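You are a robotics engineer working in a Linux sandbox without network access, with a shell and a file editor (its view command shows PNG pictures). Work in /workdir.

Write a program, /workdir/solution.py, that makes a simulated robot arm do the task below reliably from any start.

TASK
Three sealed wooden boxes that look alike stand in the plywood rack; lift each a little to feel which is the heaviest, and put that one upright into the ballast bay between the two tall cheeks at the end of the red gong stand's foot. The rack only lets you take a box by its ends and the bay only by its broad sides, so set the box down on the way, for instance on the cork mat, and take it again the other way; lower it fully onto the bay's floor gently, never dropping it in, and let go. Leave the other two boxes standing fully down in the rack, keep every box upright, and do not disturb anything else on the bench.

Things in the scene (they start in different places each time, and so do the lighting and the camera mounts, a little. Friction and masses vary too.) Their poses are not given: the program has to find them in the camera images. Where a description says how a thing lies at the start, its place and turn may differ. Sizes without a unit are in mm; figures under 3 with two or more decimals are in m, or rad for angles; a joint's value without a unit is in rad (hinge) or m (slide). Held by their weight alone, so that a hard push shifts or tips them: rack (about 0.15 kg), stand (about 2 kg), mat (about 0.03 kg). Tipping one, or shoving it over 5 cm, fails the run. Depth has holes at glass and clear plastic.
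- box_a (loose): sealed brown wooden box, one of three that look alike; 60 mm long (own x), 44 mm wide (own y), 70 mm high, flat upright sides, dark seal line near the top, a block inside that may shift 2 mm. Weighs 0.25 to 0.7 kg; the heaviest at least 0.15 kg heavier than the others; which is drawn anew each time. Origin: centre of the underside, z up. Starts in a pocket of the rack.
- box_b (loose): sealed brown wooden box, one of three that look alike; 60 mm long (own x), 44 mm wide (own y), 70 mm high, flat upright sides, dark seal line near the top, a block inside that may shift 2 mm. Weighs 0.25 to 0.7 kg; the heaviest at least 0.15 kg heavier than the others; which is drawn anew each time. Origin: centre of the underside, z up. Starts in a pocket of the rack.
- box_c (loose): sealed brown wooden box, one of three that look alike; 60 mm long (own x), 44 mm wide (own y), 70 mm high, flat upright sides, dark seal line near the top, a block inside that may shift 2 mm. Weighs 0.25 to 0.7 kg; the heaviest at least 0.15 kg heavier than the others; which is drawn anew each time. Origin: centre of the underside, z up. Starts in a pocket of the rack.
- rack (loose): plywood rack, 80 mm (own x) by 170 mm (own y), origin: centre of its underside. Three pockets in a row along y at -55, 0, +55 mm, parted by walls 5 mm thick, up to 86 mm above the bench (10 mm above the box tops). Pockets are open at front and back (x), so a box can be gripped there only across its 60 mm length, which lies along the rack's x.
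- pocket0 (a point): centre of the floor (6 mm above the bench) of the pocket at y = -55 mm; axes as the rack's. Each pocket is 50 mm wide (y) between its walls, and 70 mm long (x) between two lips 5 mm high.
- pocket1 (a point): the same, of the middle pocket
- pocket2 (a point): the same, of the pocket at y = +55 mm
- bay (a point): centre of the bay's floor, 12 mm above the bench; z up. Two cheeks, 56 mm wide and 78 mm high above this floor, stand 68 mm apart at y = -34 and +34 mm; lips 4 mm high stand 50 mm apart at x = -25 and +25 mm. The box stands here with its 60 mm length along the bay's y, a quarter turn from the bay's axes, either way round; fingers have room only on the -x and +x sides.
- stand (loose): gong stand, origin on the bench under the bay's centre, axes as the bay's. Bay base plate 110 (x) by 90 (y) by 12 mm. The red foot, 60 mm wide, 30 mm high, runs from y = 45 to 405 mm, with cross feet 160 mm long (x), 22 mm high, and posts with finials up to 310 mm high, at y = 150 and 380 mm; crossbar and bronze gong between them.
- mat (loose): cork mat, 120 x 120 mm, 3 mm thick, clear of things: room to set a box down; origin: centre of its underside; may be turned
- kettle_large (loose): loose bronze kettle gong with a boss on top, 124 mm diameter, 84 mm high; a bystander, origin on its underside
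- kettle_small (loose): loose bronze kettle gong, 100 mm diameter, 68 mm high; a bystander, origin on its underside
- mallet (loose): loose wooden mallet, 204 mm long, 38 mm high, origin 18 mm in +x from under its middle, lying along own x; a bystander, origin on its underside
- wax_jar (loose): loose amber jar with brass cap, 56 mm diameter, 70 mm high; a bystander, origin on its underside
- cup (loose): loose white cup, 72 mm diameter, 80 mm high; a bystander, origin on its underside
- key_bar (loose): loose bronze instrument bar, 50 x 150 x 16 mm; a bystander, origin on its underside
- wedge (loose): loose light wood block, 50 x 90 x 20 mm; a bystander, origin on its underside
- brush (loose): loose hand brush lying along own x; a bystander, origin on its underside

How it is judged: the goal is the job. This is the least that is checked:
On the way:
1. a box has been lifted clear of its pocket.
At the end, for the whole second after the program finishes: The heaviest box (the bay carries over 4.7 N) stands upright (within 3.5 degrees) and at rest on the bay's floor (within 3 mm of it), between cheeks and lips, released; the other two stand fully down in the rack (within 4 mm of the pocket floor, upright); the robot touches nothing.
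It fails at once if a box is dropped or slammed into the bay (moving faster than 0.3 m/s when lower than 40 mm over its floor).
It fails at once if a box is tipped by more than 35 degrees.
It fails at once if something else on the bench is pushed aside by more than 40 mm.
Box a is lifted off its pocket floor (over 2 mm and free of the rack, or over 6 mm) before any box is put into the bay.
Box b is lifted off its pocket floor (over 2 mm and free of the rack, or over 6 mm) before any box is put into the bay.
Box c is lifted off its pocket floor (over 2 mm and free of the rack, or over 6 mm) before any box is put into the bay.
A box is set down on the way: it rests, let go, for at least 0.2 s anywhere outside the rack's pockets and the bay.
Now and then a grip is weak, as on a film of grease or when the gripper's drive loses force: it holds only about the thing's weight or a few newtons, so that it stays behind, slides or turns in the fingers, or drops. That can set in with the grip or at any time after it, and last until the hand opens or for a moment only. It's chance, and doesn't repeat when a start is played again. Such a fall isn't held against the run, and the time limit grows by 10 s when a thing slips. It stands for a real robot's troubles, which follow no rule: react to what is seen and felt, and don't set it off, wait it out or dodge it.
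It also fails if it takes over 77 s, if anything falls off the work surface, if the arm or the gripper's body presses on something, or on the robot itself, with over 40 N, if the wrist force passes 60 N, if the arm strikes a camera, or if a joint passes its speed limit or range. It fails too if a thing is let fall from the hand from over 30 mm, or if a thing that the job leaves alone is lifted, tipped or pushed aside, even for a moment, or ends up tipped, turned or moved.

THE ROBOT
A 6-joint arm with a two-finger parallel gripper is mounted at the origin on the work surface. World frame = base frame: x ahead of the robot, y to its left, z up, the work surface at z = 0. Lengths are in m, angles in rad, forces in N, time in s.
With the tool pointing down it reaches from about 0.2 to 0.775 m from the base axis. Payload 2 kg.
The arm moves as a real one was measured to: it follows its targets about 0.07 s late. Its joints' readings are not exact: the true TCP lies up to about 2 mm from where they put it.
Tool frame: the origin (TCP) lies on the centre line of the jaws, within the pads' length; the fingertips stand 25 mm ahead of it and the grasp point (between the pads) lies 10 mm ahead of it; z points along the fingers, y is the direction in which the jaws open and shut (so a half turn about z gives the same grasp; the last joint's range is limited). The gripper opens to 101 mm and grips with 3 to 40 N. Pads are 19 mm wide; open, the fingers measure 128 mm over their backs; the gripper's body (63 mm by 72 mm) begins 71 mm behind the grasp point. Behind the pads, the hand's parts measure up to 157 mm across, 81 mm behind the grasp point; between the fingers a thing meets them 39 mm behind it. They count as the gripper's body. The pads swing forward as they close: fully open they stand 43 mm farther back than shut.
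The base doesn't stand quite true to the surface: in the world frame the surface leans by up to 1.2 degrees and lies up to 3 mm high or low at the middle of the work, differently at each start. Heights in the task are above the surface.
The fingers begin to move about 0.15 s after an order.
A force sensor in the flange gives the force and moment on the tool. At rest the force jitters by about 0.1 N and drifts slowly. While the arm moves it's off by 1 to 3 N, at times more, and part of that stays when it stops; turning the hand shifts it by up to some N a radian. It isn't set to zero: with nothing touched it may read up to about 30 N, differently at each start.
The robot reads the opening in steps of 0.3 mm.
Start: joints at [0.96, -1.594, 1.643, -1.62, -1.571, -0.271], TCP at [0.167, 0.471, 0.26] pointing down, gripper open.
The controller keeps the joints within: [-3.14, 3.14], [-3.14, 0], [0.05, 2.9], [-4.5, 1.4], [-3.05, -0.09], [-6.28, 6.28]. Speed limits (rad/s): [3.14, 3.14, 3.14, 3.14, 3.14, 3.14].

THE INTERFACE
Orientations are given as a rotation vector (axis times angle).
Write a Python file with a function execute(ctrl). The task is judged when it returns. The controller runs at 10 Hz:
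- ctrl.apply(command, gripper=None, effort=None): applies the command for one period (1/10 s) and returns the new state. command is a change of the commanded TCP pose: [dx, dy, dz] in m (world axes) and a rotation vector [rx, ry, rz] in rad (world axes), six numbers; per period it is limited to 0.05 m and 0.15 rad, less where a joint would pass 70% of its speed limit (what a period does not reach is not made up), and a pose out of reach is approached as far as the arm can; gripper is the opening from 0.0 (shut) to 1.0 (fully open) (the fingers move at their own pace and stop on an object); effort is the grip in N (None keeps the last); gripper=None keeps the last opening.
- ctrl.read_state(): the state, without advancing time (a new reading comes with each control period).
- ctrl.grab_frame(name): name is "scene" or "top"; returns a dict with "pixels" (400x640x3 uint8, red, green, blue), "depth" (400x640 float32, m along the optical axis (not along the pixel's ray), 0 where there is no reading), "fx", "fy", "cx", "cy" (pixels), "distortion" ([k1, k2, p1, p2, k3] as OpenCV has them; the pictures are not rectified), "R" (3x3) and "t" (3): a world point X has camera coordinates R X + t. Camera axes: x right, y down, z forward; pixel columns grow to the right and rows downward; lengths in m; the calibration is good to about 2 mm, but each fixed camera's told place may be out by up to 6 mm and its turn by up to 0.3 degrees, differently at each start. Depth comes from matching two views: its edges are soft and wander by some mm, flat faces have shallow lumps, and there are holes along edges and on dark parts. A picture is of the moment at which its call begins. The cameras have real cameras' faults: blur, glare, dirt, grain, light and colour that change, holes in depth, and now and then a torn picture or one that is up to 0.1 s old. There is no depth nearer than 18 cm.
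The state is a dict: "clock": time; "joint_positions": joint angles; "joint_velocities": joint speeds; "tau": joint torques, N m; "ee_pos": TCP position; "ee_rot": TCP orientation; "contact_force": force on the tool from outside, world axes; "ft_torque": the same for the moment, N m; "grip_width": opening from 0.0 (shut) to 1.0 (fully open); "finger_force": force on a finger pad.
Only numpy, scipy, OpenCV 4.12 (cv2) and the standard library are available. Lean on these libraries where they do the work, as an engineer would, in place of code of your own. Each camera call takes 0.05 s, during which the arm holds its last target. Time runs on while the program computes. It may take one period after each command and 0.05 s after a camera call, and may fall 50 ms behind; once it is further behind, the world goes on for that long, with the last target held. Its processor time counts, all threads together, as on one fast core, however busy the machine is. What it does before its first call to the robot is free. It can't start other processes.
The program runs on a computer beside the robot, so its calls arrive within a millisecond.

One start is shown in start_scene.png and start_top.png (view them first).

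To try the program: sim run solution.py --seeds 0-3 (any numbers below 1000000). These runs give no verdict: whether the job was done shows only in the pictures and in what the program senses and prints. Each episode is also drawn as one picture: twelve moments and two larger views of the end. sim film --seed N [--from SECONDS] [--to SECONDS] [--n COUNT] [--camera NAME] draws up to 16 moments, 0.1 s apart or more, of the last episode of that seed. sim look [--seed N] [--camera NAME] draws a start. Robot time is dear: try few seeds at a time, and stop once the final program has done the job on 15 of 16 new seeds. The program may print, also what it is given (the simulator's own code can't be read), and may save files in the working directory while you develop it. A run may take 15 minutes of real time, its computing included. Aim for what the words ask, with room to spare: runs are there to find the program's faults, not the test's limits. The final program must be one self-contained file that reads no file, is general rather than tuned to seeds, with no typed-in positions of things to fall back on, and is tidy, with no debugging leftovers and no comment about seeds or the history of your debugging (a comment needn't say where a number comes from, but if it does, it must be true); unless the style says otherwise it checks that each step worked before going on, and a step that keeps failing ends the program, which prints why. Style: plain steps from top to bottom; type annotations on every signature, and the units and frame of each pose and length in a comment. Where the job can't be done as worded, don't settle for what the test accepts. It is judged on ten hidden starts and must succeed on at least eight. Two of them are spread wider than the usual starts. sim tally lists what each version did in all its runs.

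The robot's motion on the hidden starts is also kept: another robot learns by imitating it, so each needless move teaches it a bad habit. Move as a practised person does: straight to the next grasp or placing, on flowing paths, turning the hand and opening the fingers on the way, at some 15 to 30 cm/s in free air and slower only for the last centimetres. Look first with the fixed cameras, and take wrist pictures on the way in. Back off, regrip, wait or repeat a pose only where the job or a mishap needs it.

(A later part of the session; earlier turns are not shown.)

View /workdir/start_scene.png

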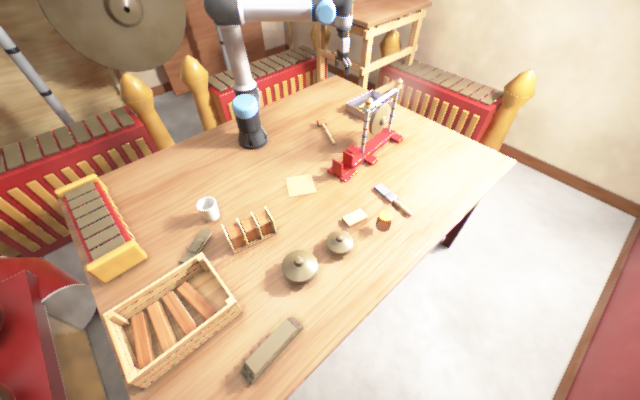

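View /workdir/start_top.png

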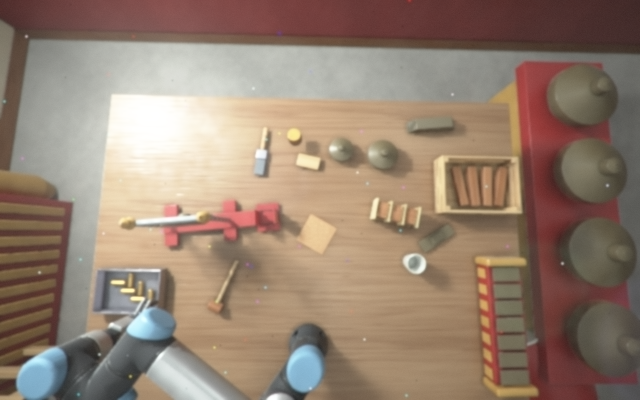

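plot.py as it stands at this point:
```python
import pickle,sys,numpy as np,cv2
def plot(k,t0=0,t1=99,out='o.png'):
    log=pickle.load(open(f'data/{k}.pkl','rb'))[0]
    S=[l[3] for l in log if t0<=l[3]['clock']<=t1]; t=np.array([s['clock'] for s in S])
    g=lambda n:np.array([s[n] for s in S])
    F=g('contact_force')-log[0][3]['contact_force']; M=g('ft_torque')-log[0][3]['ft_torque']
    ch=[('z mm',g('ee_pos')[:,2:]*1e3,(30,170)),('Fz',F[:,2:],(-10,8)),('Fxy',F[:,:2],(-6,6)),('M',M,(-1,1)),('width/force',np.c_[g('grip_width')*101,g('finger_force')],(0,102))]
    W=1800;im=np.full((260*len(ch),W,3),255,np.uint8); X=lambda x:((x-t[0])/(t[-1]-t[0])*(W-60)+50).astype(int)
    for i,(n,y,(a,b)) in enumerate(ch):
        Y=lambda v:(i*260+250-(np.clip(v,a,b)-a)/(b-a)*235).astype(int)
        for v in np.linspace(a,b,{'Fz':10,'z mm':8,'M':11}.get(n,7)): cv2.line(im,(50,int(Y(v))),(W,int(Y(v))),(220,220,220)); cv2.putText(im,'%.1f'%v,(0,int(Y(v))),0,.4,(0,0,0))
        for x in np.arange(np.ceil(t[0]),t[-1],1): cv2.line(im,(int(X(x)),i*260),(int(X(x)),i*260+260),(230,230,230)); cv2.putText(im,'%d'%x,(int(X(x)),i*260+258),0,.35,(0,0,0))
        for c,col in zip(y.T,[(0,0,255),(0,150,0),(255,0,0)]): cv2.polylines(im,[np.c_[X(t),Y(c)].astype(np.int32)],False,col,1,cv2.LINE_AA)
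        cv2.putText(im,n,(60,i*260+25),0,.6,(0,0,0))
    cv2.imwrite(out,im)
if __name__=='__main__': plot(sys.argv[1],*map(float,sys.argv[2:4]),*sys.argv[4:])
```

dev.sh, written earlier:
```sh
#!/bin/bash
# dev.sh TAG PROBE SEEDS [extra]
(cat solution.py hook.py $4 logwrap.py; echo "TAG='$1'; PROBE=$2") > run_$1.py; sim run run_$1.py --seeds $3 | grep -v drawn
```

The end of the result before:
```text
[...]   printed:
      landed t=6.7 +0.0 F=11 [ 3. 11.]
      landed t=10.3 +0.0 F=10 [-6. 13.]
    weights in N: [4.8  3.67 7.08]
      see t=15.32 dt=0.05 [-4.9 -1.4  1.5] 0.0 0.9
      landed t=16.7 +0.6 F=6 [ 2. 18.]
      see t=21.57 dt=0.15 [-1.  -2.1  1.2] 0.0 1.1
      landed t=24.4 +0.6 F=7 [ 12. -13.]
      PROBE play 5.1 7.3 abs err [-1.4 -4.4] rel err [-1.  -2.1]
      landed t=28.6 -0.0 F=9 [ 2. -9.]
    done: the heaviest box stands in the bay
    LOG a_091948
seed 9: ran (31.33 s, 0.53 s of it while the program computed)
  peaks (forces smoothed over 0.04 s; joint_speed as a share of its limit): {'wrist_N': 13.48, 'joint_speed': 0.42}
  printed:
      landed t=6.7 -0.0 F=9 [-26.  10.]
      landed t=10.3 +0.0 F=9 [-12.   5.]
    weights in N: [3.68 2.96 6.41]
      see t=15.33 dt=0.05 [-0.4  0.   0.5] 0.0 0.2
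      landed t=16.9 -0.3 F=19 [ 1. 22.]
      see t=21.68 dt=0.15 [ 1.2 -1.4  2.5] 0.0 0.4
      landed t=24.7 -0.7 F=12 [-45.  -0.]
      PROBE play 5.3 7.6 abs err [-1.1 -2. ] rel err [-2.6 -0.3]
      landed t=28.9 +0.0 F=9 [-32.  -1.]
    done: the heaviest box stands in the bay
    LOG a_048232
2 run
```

```bash
cd /workdir; cat > traj.py <<'E'
import pickle,sys,numpy as np,cv2
log=pickle.load(open(f'data/{sys.argv[1]}.pkl','rb'))[0]
t=np.array([l[3]['clock'] for l in log]); P=np.array([l[3]['ee_pos'] for l in log]); v=np.linalg.norm(np.diff(P,axis=0),axis=1)/np.diff(t)
w=np.array([np.linalg.norm(l[0][3:])*10 for l in log]); g=np.array([l[3]['grip_width'] for l in log])
im=np.full((1200,1600,3),255,np.uint8)
def pl(x,y,c,dots=False):
    p=np.c_[x,y].astype(np.int32); cv2.polylines(im,[p],False,c,1,cv2.LINE_AA)
    if dots:
        for q in p: cv2.circle(im,tuple(q.tolist()),2,c,-1)
pl(900-P[:,1]*1700,480-P[:,2]*1700,(0,0,200),1); pl(900-P[:,1]*1700,1000-P[:,0]*700,(200,0,0),1)
X=t/t[-1]*1580
for k in(0,.1,.2,.3): cv2.line(im,(0,int(1180-k*900)),(1600,int(1180-k*900)),(200,200,200))
for k in range(int(t[-1])): cv2.putText(im,str(k),(int(k/t[-1]*1580),1198),0,.4,(0,0,0))
pl(X[1:],1180-v*900,(0,0,0)); pl(X,1180-w*100,(0,150,0)); pl(X,1180-g*250,(200,0,200))
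cv2.imwrite('o2.png',im)
E
python traj.py a_048232; python plot.py a_048232
```

View /workdir/o2.png

View /workdir/o.png

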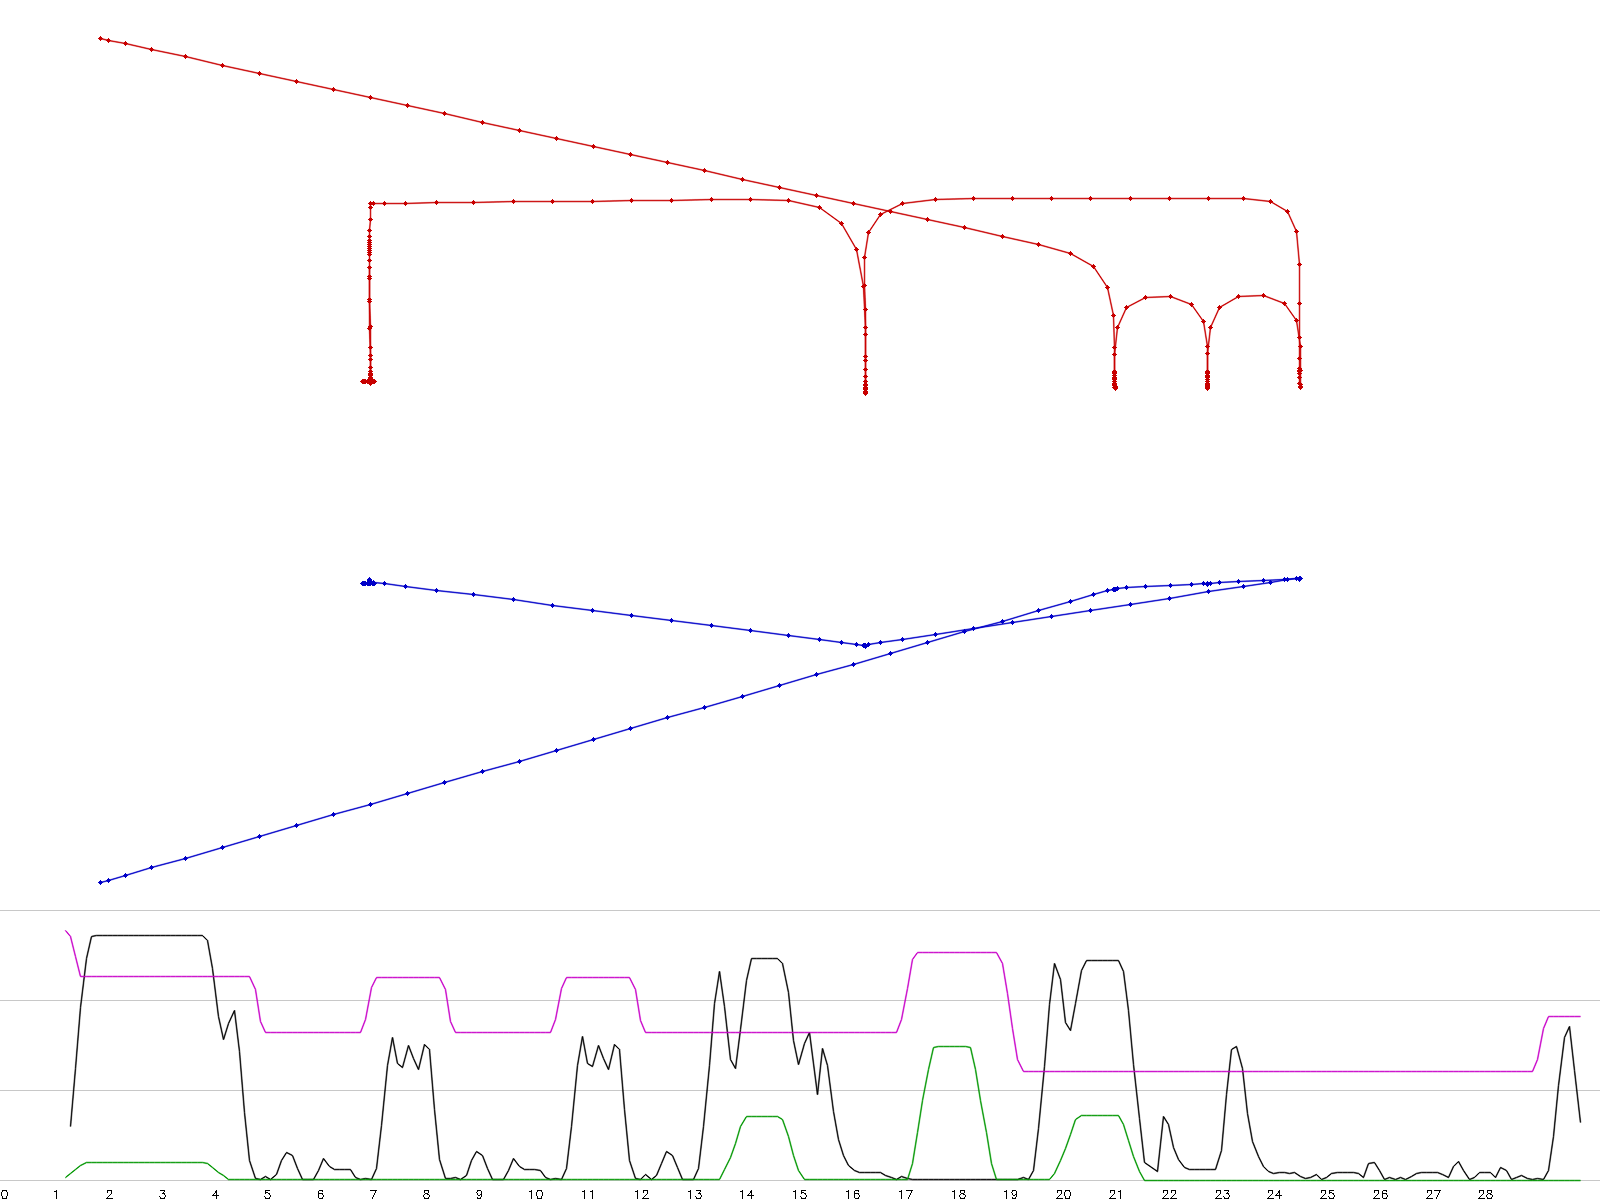

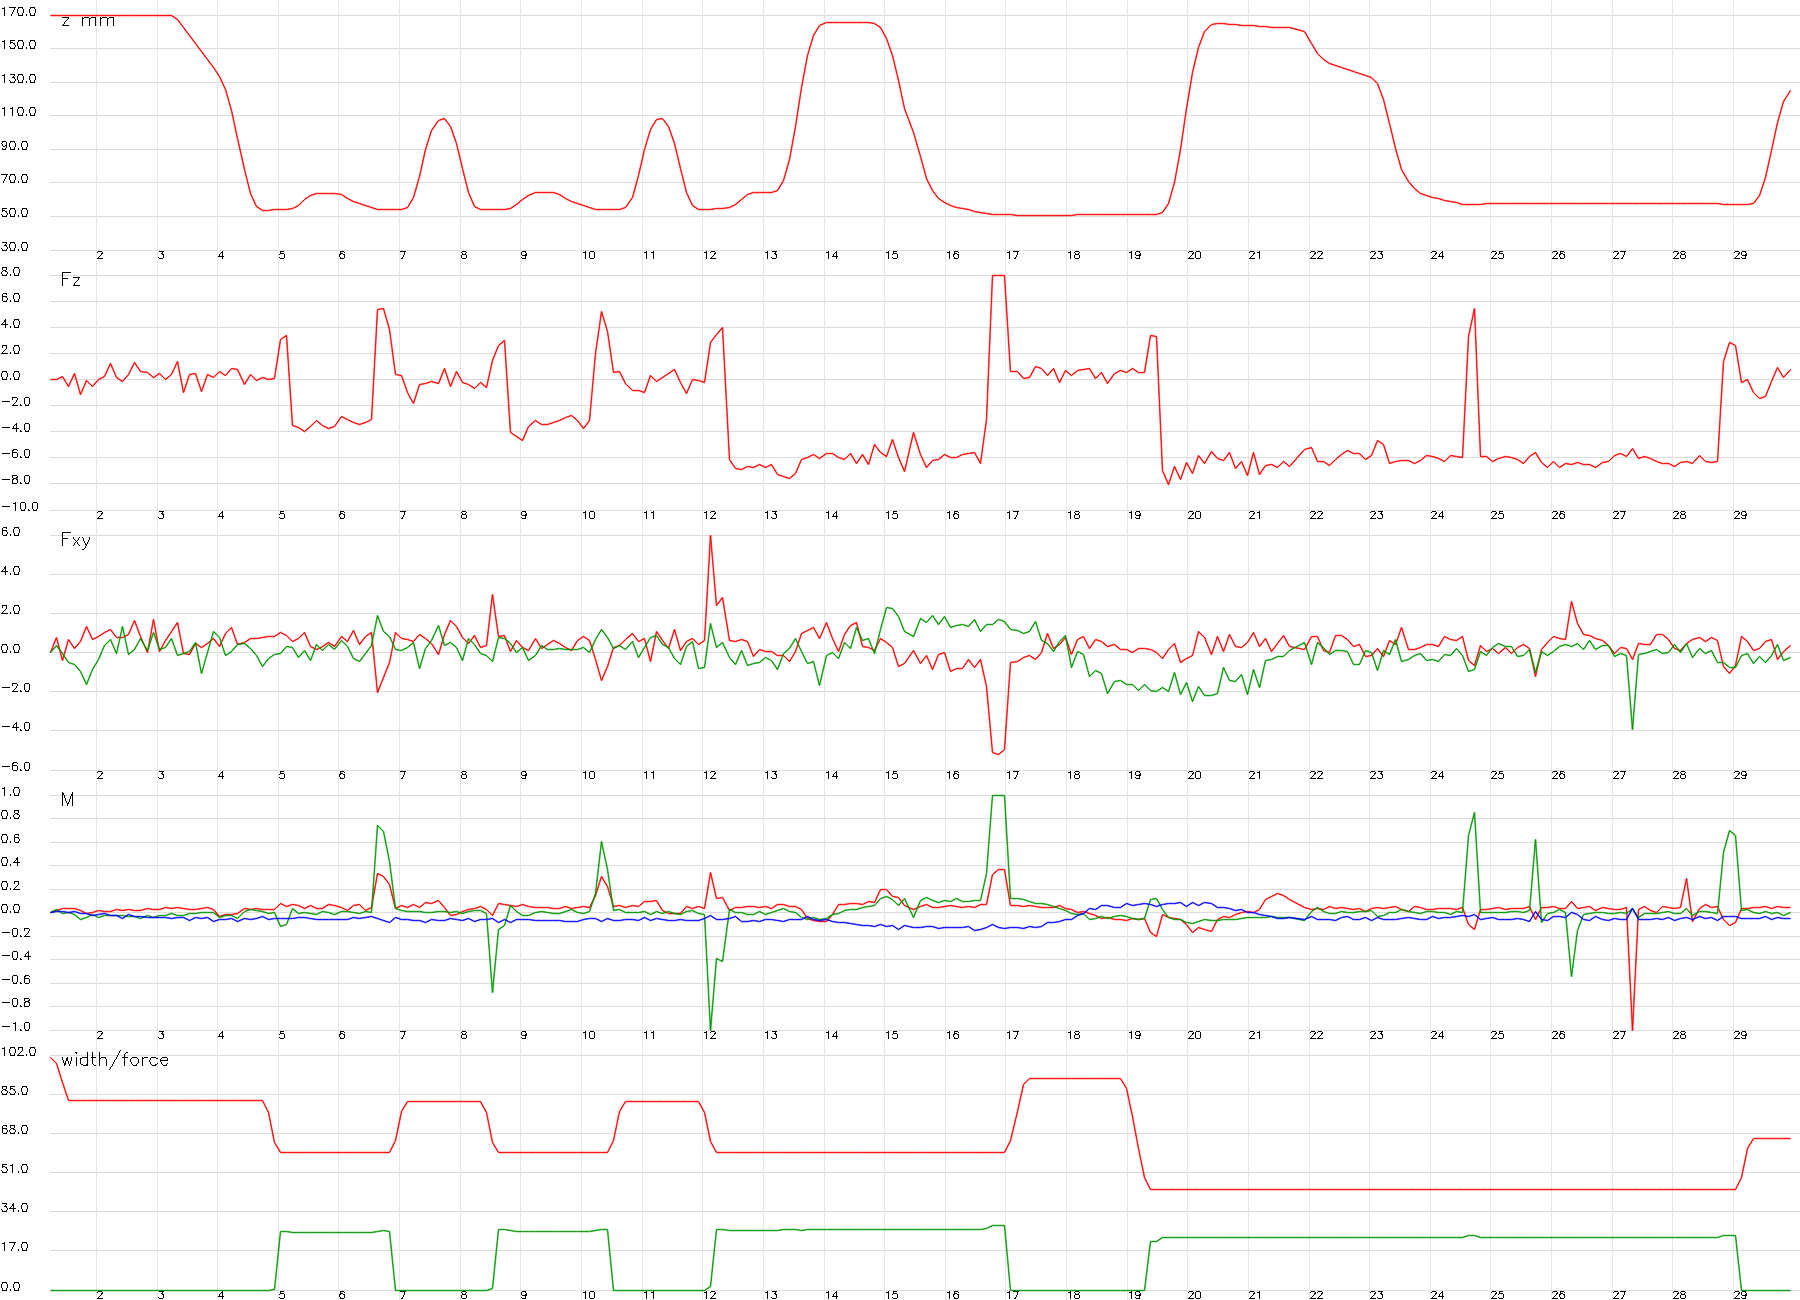

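```bash
cd /workdir; ./dev.sh a 1 10-19 | grep -v 'printed:'
```

```text
seed 10: ran (34.33 s, 1.02 s of it while the program computed)
  peaks (forces smoothed over 0.04 s; joint_speed as a share of its limit): {'wrist_N': 8.61, 'joint_speed': 0.42}
      landed t=7.5 +0.0 F=9 [-6. 13.]
      landed t=11.1 +0.0 F=9 [-1.  0.]
    weights in N: [3.54 3.93 6.63]
      see t=16.62 dt=0.05 [-3.5  0.9  1.4] 0.0 0.2
      landed t=18.2 -0.8 F=11 [ 8. 16.]
    mishap: the grip is weak
      see t=24.48 dt=0.15 [ 0.4 -3.6  2. ] 0.0 0.6
      landed t=27.5 -0.6 F=13 [-26. -11.]
      PROBE play 5.7 7.8 abs err [-0.5 -3.7] rel err [0.2 0.6]
      landed t=31.9 +0.0 F=10 [-39.  -7.]
    done: the heaviest box stands in the bay
    LOG a_088183
seed 11: ran (37.29 s, 0.69 s of it while the program computed)
  peaks (forces smoothed over 0.04 s; joint_speed as a share of its limit): {'wrist_N': 9.85, 'joint_speed': 0.42}
    weighing again: the box did not hang freely
      landed t=9.8 -0.0 F=12 [-23.  -3.]
      landed t=13.4 -0.0 F=14 [ 7. -2.]
      landed t=17.0 -0.0 F=9 [-1. -9.]
    weights in N: [3.28 6.55 3.21]
      see t=21.69 dt=0.05 [1.7 0.4 1.9] 0.0 3.9
      landed t=23.0 +0.7 F=8 [-10.  17.]
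      see t=27.44 dt=0.15 [0.4 0.9 3.2] 0.0 0.3
      landed t=30.4 -0.1 F=10 [18. -6.]
      PROBE play 5.7 8.1 abs err [-1.9  0.4] rel err [-2.7 -0.2]
      landed t=34.9 -0.0 F=10 [ 10. -17.]
    done: the heaviest box stands in the bay
    LOG a_045856
seed 12: ran (31.53 s, 0.83 s of it while the program computed)
  peaks (forces smoothed over 0.04 s; joint_speed as a share of its limit): {'wrist_N': 15.85, 'joint_speed': 0.42}
      landed t=7.2 +0.0 F=9 [-5.  2.]
      landed t=10.8 -0.0 F=8 [-18.  13.]
    weights in N: [4.   3.85 6.69]
      see t=15.93 dt=0.05 [-2.7  2.1 -0.6] 0.0 2.1
      landed t=17.4 +0.5 F=21 [11. 18.]
      see t=21.88 dt=0.15 [-2.1  0.7  1.3] 0.0 0.5
      landed t=24.9 -0.7 F=11 [-49.  11.]
      PROBE play 5.2 7.4 abs err [-2.1 -2.2] rel err [ 0.2 -1.6]
      landed t=29.1 +0.0 F=10 [-53.   9.]
    done: the heaviest box stands in the bay
    LOG a_070075
seed 13: ran (34.96 s, 0.86 s of it while the program computed)
  peaks (forces smoothed over 0.04 s; joint_speed as a share of its limit): {'wrist_N': 8.7, 'joint_speed': 0.42}
      landed t=7.3 -0.0 F=10 [-50.  21.]
      landed t=10.9 -0.0 F=12 [-15.   4.]
      landed t=14.5 -0.0 F=8 [-19.  -3.]
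    weights in N: [4.02 6.53 3.44]
      see t=18.86 dt=0.05 [ 3.4 -1.8  1. ] 0.0 3.7
      landed t=20.3 +0.1 F=12 [ 8. 10.]
      see t=25.21 dt=0.15 [ 0.2 -0.   1.8] 0.0 1.9
      landed t=28.2 -0.1 F=9 [-17. -17.]
      PROBE play 6.0 8.1 abs err [-0.5 -2.3] rel err [-0.6 -2.1]
      landed t=32.6 -0.0 F=9 [-41. -26.]
    done: the heaviest box stands in the bay
    LOG a_052022
seed 14: ran (32.8 s, 0.9 s of it while the program computed)
  peaks (forces smoothed over 0.04 s; joint_speed as a share of its limit): {'wrist_N': 22.3, 'joint_speed': 0.42}
      landed t=7.2 +1.8 F=24 [-15.  24.]
      landed t=10.8 -0.0 F=10 [-28.  10.]
    weights in N: [3.75 4.   6.62]
      see t=16.30 dt=0.05 [0.4 2.4 1.7] 0.0 1.6
      landed t=17.9 -0.8 F=10 [-24.  -5.]
      see t=22.25 dt=0.15 [0.4 0.8 0.5] 0.0 2.4
      landed t=24.7 +6.3 F=11 [-34.   3.]
    the box landed 6.3 mm high; feeling for the lips
      landed t=25.5 -0.0 F=14 [-32. -16.]
      landed t=26.1 -0.0 F=12 [-26.  -4.]
      PROBE play 5.6 7.6 abs err [-0.5  2.3] rel err [-0.4  2. ]
      landed t=30.5 +0.0 F=10 [-17.  -0.]
    done: the heaviest box stands in the bay
    LOG a_079567
seed 15: ran (34.88 s, 0.38 s of it while the program computed)
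  peaks (forces smoothed over 0.04 s; joint_speed as a share of its limit): {'wrist_N': 11.71, 'joint_speed': 0.42}
      landed t=6.7 +0.1 F=15 [-16.   7.]
      landed t=10.3 +0.0 F=11 [  0. -14.]
      landed t=13.9 -0.0 F=10 [ 7. 12.]
    weights in N: [5.98 4.16 4.28]
      see t=18.38 dt=0.05 [-5.  -1.2  2.7] 0.0 1.3
      landed t=19.9 -0.7 F=17 [-29.  20.]
      see t=24.93 dt=0.15 [-1.2 -1.   4. ] 0.0 3.2
      landed t=28.0 -0.9 F=9 [ -8. -35.]
      PROBE play 5.8 7.9 abs err [-1.8 -2.4] rel err [-0.2 -2.2]
      landed t=32.5 -0.0 F=9 [-16. -32.]
    done: the heaviest box stands in the bay
    LOG a_054454
seed 16: ran (34.39 s, 0.29 s of it while the program computed)
  peaks (forces smoothed over 0.04 s; joint_speed as a share of its limit): {'wrist_N': 19.58, 'joint_speed': 0.42}
      landed t=6.8 +2.0 F=21 [-20.  16.]
      landed t=10.4 +0.0 F=13 [-9. 14.]
      landed t=14.0 -0.0 F=9 [ 0. 20.]
    weights in N: [4.18 6.4  3.65]
      see t=18.79 dt=0.05 [0.1 0.5 0.4] 0.0 0.3
      landed t=20.2 -0.0 F=13 [-18.  15.]
      see t=24.64 dt=0.15 [ 1.4 -3.5  2. ] 0.0 0.3
      landed t=27.6 -0.0 F=11 [-17.  -0.]
      PROBE play 5.6 7.8 abs err [ 0.3 -2.5] rel err [-0.2  0.8]
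      landed t=32.0 +0.0 F=11 [-25.  12.]
    done: the heaviest box stands in the bay
    LOG a_041249
seed 17: ran (34.76 s, 0.96 s of it while the program computed)
  peaks (forces smoothed over 0.04 s; joint_speed as a share of its limit): {'wrist_N': 15.21, 'joint_speed': 0.42}
      landed t=7.3 -0.0 F=9 [-24.  35.]
      landed t=10.9 -0.0 F=12 [ -7. -10.]
      landed t=14.5 -0.0 F=8 [ -5. -35.]
    weights in N: [3.54 6.94 3.53]
      see t=18.66 dt=0.05 [ 7.5 -1.2  2.2] 0.0 7.6
      landed t=20.2 -0.2 F=20 [ 8. -1.]
      see t=24.81 dt=0.15 [2.5 1.1 5.1] 0.0 0.7
      landed t=27.9 -0.4 F=17 [-15.  -3.]
      PROBE play 5.9 7.8 abs err [-0.3  0.1] rel err [-1.2  2. ]
      landed t=32.4 +0.1 F=10 [-14.   8.]
    done: the heaviest box stands in the bay
    LOG a_050766
seed 18: ran (34.43 s, 0.93 s of it while the program computed)
  peaks (forces smoothed over 0.04 s; joint_speed as a share of its limit): {'wrist_N': 12.36, 'joint_speed': 0.42}
      landed t=7.1 +0.0 F=15 [-12.  -9.]
      landed t=10.7 +0.0 F=9 [-20. -22.]
      landed t=14.3 +0.0 F=10 [-30.  -5.]
    weights in N: [6.93 3.6  4.28]
      see t=18.73 dt=0.05 [-1.2 -0.3  0.8] 0.0 1.2
      landed t=20.3 -0.5 F=17 [-31.  27.]
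      see t=24.78 dt=0.15 [ 1.5 -5.3  2.1] 0.0 0.7
      landed t=27.7 -0.4 F=5 [-19. -19.]
      PROBE play 5.0 7.5 abs err [-1.2 -2.9] rel err [-0.8  1.4]
      landed t=32.0 -0.1 F=9 [ -6. -17.]
    done: the heaviest box stands in the bay
    LOG a_061195
seed 19: ran (31.32 s, 0.82 s of it while the program computed)
  peaks (forces smoothed over 0.04 s; joint_speed as a share of its limit): {'wrist_N': 10.55, 'joint_speed': 0.42}
      landed t=6.4 -0.0 F=13 [-20.   5.]
      landed t=10.0 -0.0 F=13 [-43.  11.]
    weights in N: [4.2  4.06 7.07]
      see t=14.93 dt=0.05 [ 0.5 -0.5  4. ] 0.0 2.6
      landed t=16.4 +0.0 F=9 [ 3. 14.]
      see t=21.48 dt=0.15 [ 0.5 -1.   2.7] 0.0 1.6
      landed t=24.4 -0.4 F=4 [ -0. -76.]
      PROBE play 6.1 8.1 abs err [-1.5  0.2] rel err [-1.8  0.3]
      landed t=28.9 -0.0 F=7 [ -9. -41.]
    done: the heaviest box stands in the bay
    LOG a_071282
10 run
```

```bash
cd /workdir; cat > t6.py <<'E'
import pickle,glob,numpy as np
np.set_printoptions(precision=2,suppress=True,linewidth=200)
X=[];cop=[]
for f in sorted(glob.glob('data/a_*.pkl')):
    log,N=pickle.load(open(f,'rb')); S=[l[3] for l in log]; t=np.array([s['clock'] for s in S]); dt=np.diff(t)
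    print(f,[(round(a,1),round(b,2)) for a,b in zip(t.tolist(),dt.tolist()) if b>.101])
    W=np.array([np.r_[s['contact_force'],s['ft_torque']] for s in S]); z=np.array([s['ee_pos'][2] for s in S]); w=np.array([s['grip_width'] for s in S])
    for i in range(5,len(W)-2):
        d=W[i]-W[i-4:i-1].mean(0)
        if t[i]>t[-1]-6 and abs(d[2])<1.5 and abs(d[4])>.3 and abs(W[i-4:i-1,4]-W[i-4,4]).max()<.08: X.append((d[0],d[4]))
        if W[i,2]-W[i-1,2]>3 and abs(w[i]-w[i-4])<.005 and z[i]<z[i-3] and abs(W[i-4:i-1,2]-W[i-1,2]).max()<1.5: cop.append(W[i+1]-W[i-4:i].mean(0))
X=np.array(X); print(len(X),'lever',-(X[:,1]@X[:,1])/(X[:,0]@X[:,1]))
c=np.array(cop); 
for L in(.255,.29): x=(-c[:,4]-L*c[:,0])/c[:,2]*1e3; print(L,np.sort(x).round(0))
print(np.mean(c[:,0]/c[:,2]))
for k,a,b in(('a_088183',19.5,23),('a_045856',4.8,8),('a_079567',5.2,7.3),('a_079567',22,25)):
    print(k); log,N=pickle.load(open(f'data/{k}.pkl','rb'))
    for c,g,e,s in log:
        if a<s['clock']<b: print('%.1f'%s['clock'],round(g,2),round(s['ee_pos'][2]*1e3,1),s['contact_force']-log[0][3]['contact_force'],round(s['grip_width']*101,1),round(s['finger_force'],1))
E
python t6.py
```

```text
data/a_041249.pkl [(18.8, 0.15), (24.6, 0.25)]
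data/a_045856.pkl [(21.7, 0.15), (27.4, 0.25)]
data/a_048232.pkl [(15.3, 0.15), (21.7, 0.25)]
data/a_050766.pkl [(18.7, 0.15), (24.8, 0.25)]
data/a_052022.pkl [(18.9, 0.15), (25.2, 0.25)]
data/a_054454.pkl [(18.4, 0.15), (24.9, 0.25)]
data/a_061195.pkl [(18.7, 0.15), (24.8, 0.25)]
data/a_070075.pkl [(15.9, 0.15), (21.9, 0.25)]
data/a_071282.pkl [(14.9, 0.15), (21.5, 0.25)]
data/a_079567.pkl [(16.3, 0.15), (22.2, 0.25)]
data/a_088183.pkl [(16.6, 0.15), (24.5, 0.25)]
data/a_091948.pkl [(15.3, 0.15), (21.6, 0.25)]
25 lever 0.34095643197627123
0.255 [-47. -43. -43. -39. -37. -36. -34. -34. -33. -33. -32. -31. -30. -30. -29. -29. -29. -28. -24. -24. -23. -23. -21. -20. -20. -19. -19. -18. -17. -17. -16. -16. -15. -15. -14. -14. -14. -12. -12.
 -11. -11. -11. -11. -10. -10.  -9.  -9.  -8.  -7.  -7.  -2.  -1.  -0.   1.   2.   2.   3.   3.   4.   4.   4.   5.   6.   6.   6.   6.   9.  29.]
0.29 [-44. -38. -38. -36. -31. -29. -29. -26. -26. -24. -24. -24. -22. -22. -22. -21. -21. -19. -18. -15. -14. -13. -13. -12. -11. -11. -11.  -9.  -9.  -9.  -9.  -7.  -6.  -6.  -5.  -5.  -5.  -4.  -3.
  -3.  -3.  -2.  -2.  -2.  -1.  -1.  -1.   1.   1.   1.   7.  10.  10.  11.  12.  13.  14.  14.  14.  14.  14.  15.  15.  15.  16.  16.  18.  37.]
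-0.2387511825338517
a_088183
19.6 0.91 55.1 [ 0.28 -0.09  0.22] 91.9 0.0
19.7 0.91 55.1 [-0.39  0.13  0.52] 91.9 0.0
19.8 0.91 55.1 [-0.14  0.73  0.57] 91.9 0.0
19.9 0.91 55.2 [0.21 0.65 0.65] 91.9 0.0
20.0 0.91 55.2 [-0.09 -0.65  0.7 ] 91.9 0.0
20.1 0.91 55.2 [0.47 0.18 0.02] 91.9 0.0
20.2 0.0 55.2 [0.54 0.35 0.48] 91.9 0.0
20.3 0.0 55.2 [0.77 0.31 0.89] 87.4 0.0
20.4 0.0 55.2 [0.49 0.09 0.6 ] 75.2 0.0
20.5 0.0 55.2 [0.38 0.07 0.47] 61.4 0.0
20.6 0.0 55.2 [0.48 0.16 0.54] 48.9 0.0
20.7 0.0 55.3 [-1.09  1.51  3.87] 43.7 21.9
20.8 0.0 55.3 [-1.3   1.41  3.86] 43.7 21.9
20.9 0.0 56.4 [ 0.21 -0.49 -0.86] 44.0 8.4
21.0 0.0 61.9 [ 1.08 -0.43 -1.44] 44.0 6.9
21.1 0.0 67.6 [-1.36  0.99 -0.65] 43.7 24.4
21.2 0.0 67.7 [ 0.09  0.16 -3.8 ] 43.7 24.0
21.3 0.91 67.7 [ 0.24  0.2  -3.08] 43.7 24.0
21.4 0.91 67.8 [ 0.09  0.03 -0.13] 48.9 0.0
21.5 0.91 67.9 [ 0.23  0.2  -0.26] 61.4 0.0
21.6 0.91 67.8 [ 0.02  0.12 -0.12] 74.2 0.0
21.7 0.91 67.9 [ 0.1   0.15 -0.5 ] 86.3 0.0
21.8 0.91 66.8 [ 0.29 -0.28 -0.07] 91.9 0.0
21.9 0.91 62.4 [0.18 0.04 0.73] 91.9 0.0
22.0 0.91 57.1 [-0.19 -0.42  0.54] 91.9 0.0
22.1 0.0 55.2 [-0.06 -0.16  0.21] 91.9 0.0
22.2 0.0 55.2 [ 0.39 -0.29  0.53] 87.4 0.0
22.3 0.0 55.2 [0.27 0.12 0.43] 75.2 0.0
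22.4 0.0 55.2 [ 0.05 -0.07  0.47] 61.4 0.0
22.5 0.0 55.2 [ 0.13 -0.19  0.38] 48.9 0.0
22.6 0.0 55.3 [-0.88  0.33  3.92] 43.7 21.5
22.7 0.0 55.3 [-0.69  0.43  3.67] 43.7 21.5
22.8 0.0 56.1 [ 0.22 -0.01 -6.85] 43.7 22.8
22.9 0.0 61.5 [-0.4  -0.28 -6.74] 43.7 22.8
23.0 0.0 73.2 [ 0.87  1.1  -7.05] 43.7 22.8
a_045856
4.9 0.81 61.0 [ 0.56 -0.29  0.36] 82.2 0.0
5.0 0.81 53.3 [ 0.59 -0.59  0.41] 82.2 0.0
5.1 0.0 51.1 [-0.12 -0.22  0.73] 82.2 0.0
5.2 0.0 51.1 [ 0.5  -0.42  0.66] 77.0 0.0
5.3 0.0 51.1 [ 0.48 -0.15  0.4 ] 64.1 0.0
5.4 0.0 51.4 [ 0.33 -0.17  3.45] 59.6 24.8
5.5 0.0 51.4 [ 0.52 -0.46  3.69] 59.6 24.8
5.6 0.0 52.0 [ 0.48 -0.76 -0.37] 60.0 5.3
5.7 0.0 54.3 [ 1.14 -0.84 -0.85] 60.0 4.3
5.8 0.0 57.4 [ 0.6  -0.71 -0.39] 60.0 4.1
5.9 0.0 60.1 [ 0.7  -1.08 -0.  ] 60.0 3.7
6.0 0.0 61.4 [ 0.81 -0.51 -0.05] 60.0 4.3
6.1 0.0 61.5 [ 0.96 -0.89  0.19] 60.0 4.5
6.2 0.0 61.5 [ 0.93 -0.49  0.31] 60.0 4.6
6.3 0.0 61.5 [ 0.71 -0.63  0.43] 60.0 4.5
6.4 0.0 60.4 [ 0.16 -0.31  0.97] 60.0 4.0
6.5 0.0 58.1 [ 0.16 -0.2   0.64] 60.0 4.6
6.6 0.0 56.5 [0.41 0.23 1.26] 60.0 4.3
6.7 0.0 55.3 [ 0.11 -0.03  0.9 ] 60.0 4.2
6.8 0.0 54.1 [ 0.06 -0.28  0.48] 60.0 4.2
6.9 0.0 52.9 [0.65 0.24 0.85] 60.0 4.2
7.0 0.0 51.7 [0.76 0.17 0.97] 60.0 4.2
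7.1 0.0 50.5 [0.47 0.25 1.53] 60.0 4.2
7.2 0.0 49.3 [-0.44  0.06  1.41] 60.0 4.2
7.3 0.81 48.6 [ 0.34 -0.23  1.42] 60.0 4.4
7.4 0.81 48.5 [0.2  0.25 1.4 ] 65.2 0.0
7.5 0.81 48.5 [ 0.33 -0.04  1.47] 77.7 0.0
7.6 0.81 49.0 [ 0.42 -0.16  0.68] 81.8 0.0
7.7 0.81 50.3 [0.46 0.13 0.62] 81.8 0.0
7.8 0.0 51.2 [ 0.68 -0.54  0.29] 81.8 0.0
7.9 0.0 51.2 [ 0.78 -0.48 -0.62] 77.0 0.0
8.0 0.0 51.2 [ 0.75 -0.59 -0.27] 64.1 0.0
a_079567
5.3 0.0 54.2 [ 0.11  0.22 -0.23] 82.2 0.0
5.4 0.0 54.2 [ 0.15 -0.46 -0.58] 77.0 0.0
5.5 0.0 54.2 [ 0.2  -0.58 -0.22] 64.1 0.0
5.6 0.0 54.4 [-0.55 -0.51  2.18] 59.6 25.4
5.7 0.0 54.4 [-0.61 -0.49  2.22] 59.6 25.3
5.8 0.0 54.9 [ 0.06 -0.81 -3.42] 59.6 24.7
5.9 0.0 57.1 [ 0.17 -0.23 -4.68] 59.6 26.7
6.0 0.0 60.1 [-0.37 -0.85 -3.85] 59.6 26.7
6.1 0.0 62.8 [ 0.31  0.12 -4.13] 59.6 26.7
6.2 0.0 64.1 [ 0.26  0.21 -4.17] 59.6 26.7
6.3 0.0 64.1 [-0.25  0.   -4.14] 59.6 26.7
6.4 0.0 64.1 [ 0.04  0.05 -4.12] 59.6 26.7
6.5 0.0 64.1 [ 0.08 -0.22 -4.19] 59.6 26.7
6.6 0.0 63.0 [-0.53 -0.29 -3.71] 59.6 26.7
6.7 0.0 60.7 [ 0.14  0.69 -3.35] 59.6 26.7
6.8 0.0 59.2 [ 0.15 -0.1  -3.89] 59.6 26.7
6.9 0.0 57.9 [-0.58 -0.09 -3.85] 59.6 26.7
7.0 0.0 56.8 [-0.56 -0.11 -3.23] 59.6 26.7
7.1 0.0 56.2 [-5.34  4.71 18.76] 59.6 28.8
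7.2 0.0 56.2 [-5.24  4.61 19.53] 59.6 28.9
a_079567
22.1 0.0 163.9 [-0.51 -0.37 -6.52] 43.7 22.7
22.1 0.0 163.9 [-0.12 -0.56 -6.02] 43.7 22.7
22.2 0.0 163.9 [-0.12 -0.45 -5.82] 43.7 22.7
22.5 0.0 161.3 [-0.48 -0.4  -4.54] 43.7 22.7
22.6 0.0 154.3 [ 0.82 -0.22 -5.69] 43.7 22.7
22.7 0.0 148.2 [ 0.65  0.03 -5.38] 43.7 22.7
22.8 0.0 144.6 [ 0.4   0.19 -5.2 ] 43.7 22.7
22.9 0.0 142.5 [-0.2   0.35 -5.42] 43.7 22.7
23.0 0.0 141.1 [-0.16  0.04 -5.31] 43.7 22.7
23.1 0.0 139.9 [-0.11  0.09 -4.99] 43.7 22.7
23.2 0.0 138.7 [-0.17 -0.27 -5.22] 43.7 22.7
23.3 0.0 137.5 [-0.27 -0.2  -5.22] 43.7 22.7
23.4 0.0 136.4 [ 0.28 -0.46 -1.37] 43.7 23.0
23.5 0.0 135.6 [-0.06  0.02 -5.69] 43.3 37.5
23.6 0.0 135.3 [ 0.44 -0.23 -5.49] 43.3 37.5
23.7 0.0 134.2 [ 0.41  0.01 -5.64] 43.3 37.6
23.8 0.0 132.9 [-0.75 -0.35 -5.68] 43.3 37.6
23.9 0.0 129.5 [ 0.38 -0.18 -4.15] 43.3 37.6
24.0 0.0 119.7 [ 0.35 -0.33 -5.15] 43.3 37.6
24.1 0.0 105.2 [ 0.62 -0.1  -5.59] 43.3 37.6
24.2 0.0 90.6 [ 0.4   0.78 -6.25] 43.3 37.6
24.3 0.0 78.8 [-0.7  -0.95 -5.91] 43.3 37.6
24.4 0.0 71.7 [-0.13 -0.06 -5.69] 43.3 37.6
24.5 0.0 67.6 [-0.38  0.13 -5.56] 43.3 37.6
24.6 0.0 65.2 [-3.02 -1.52  8.3 ] 43.3 36.2
24.7 0.0 65.2 [-1.31 -0.79  4.81] 43.3 35.1
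24.8 0.0 65.5 [ 0.24 -0.09 -6.04] 43.3 34.0
24.9 0.0 66.0 [ 0.07  0.1  -5.17] 43.3 34.0
```

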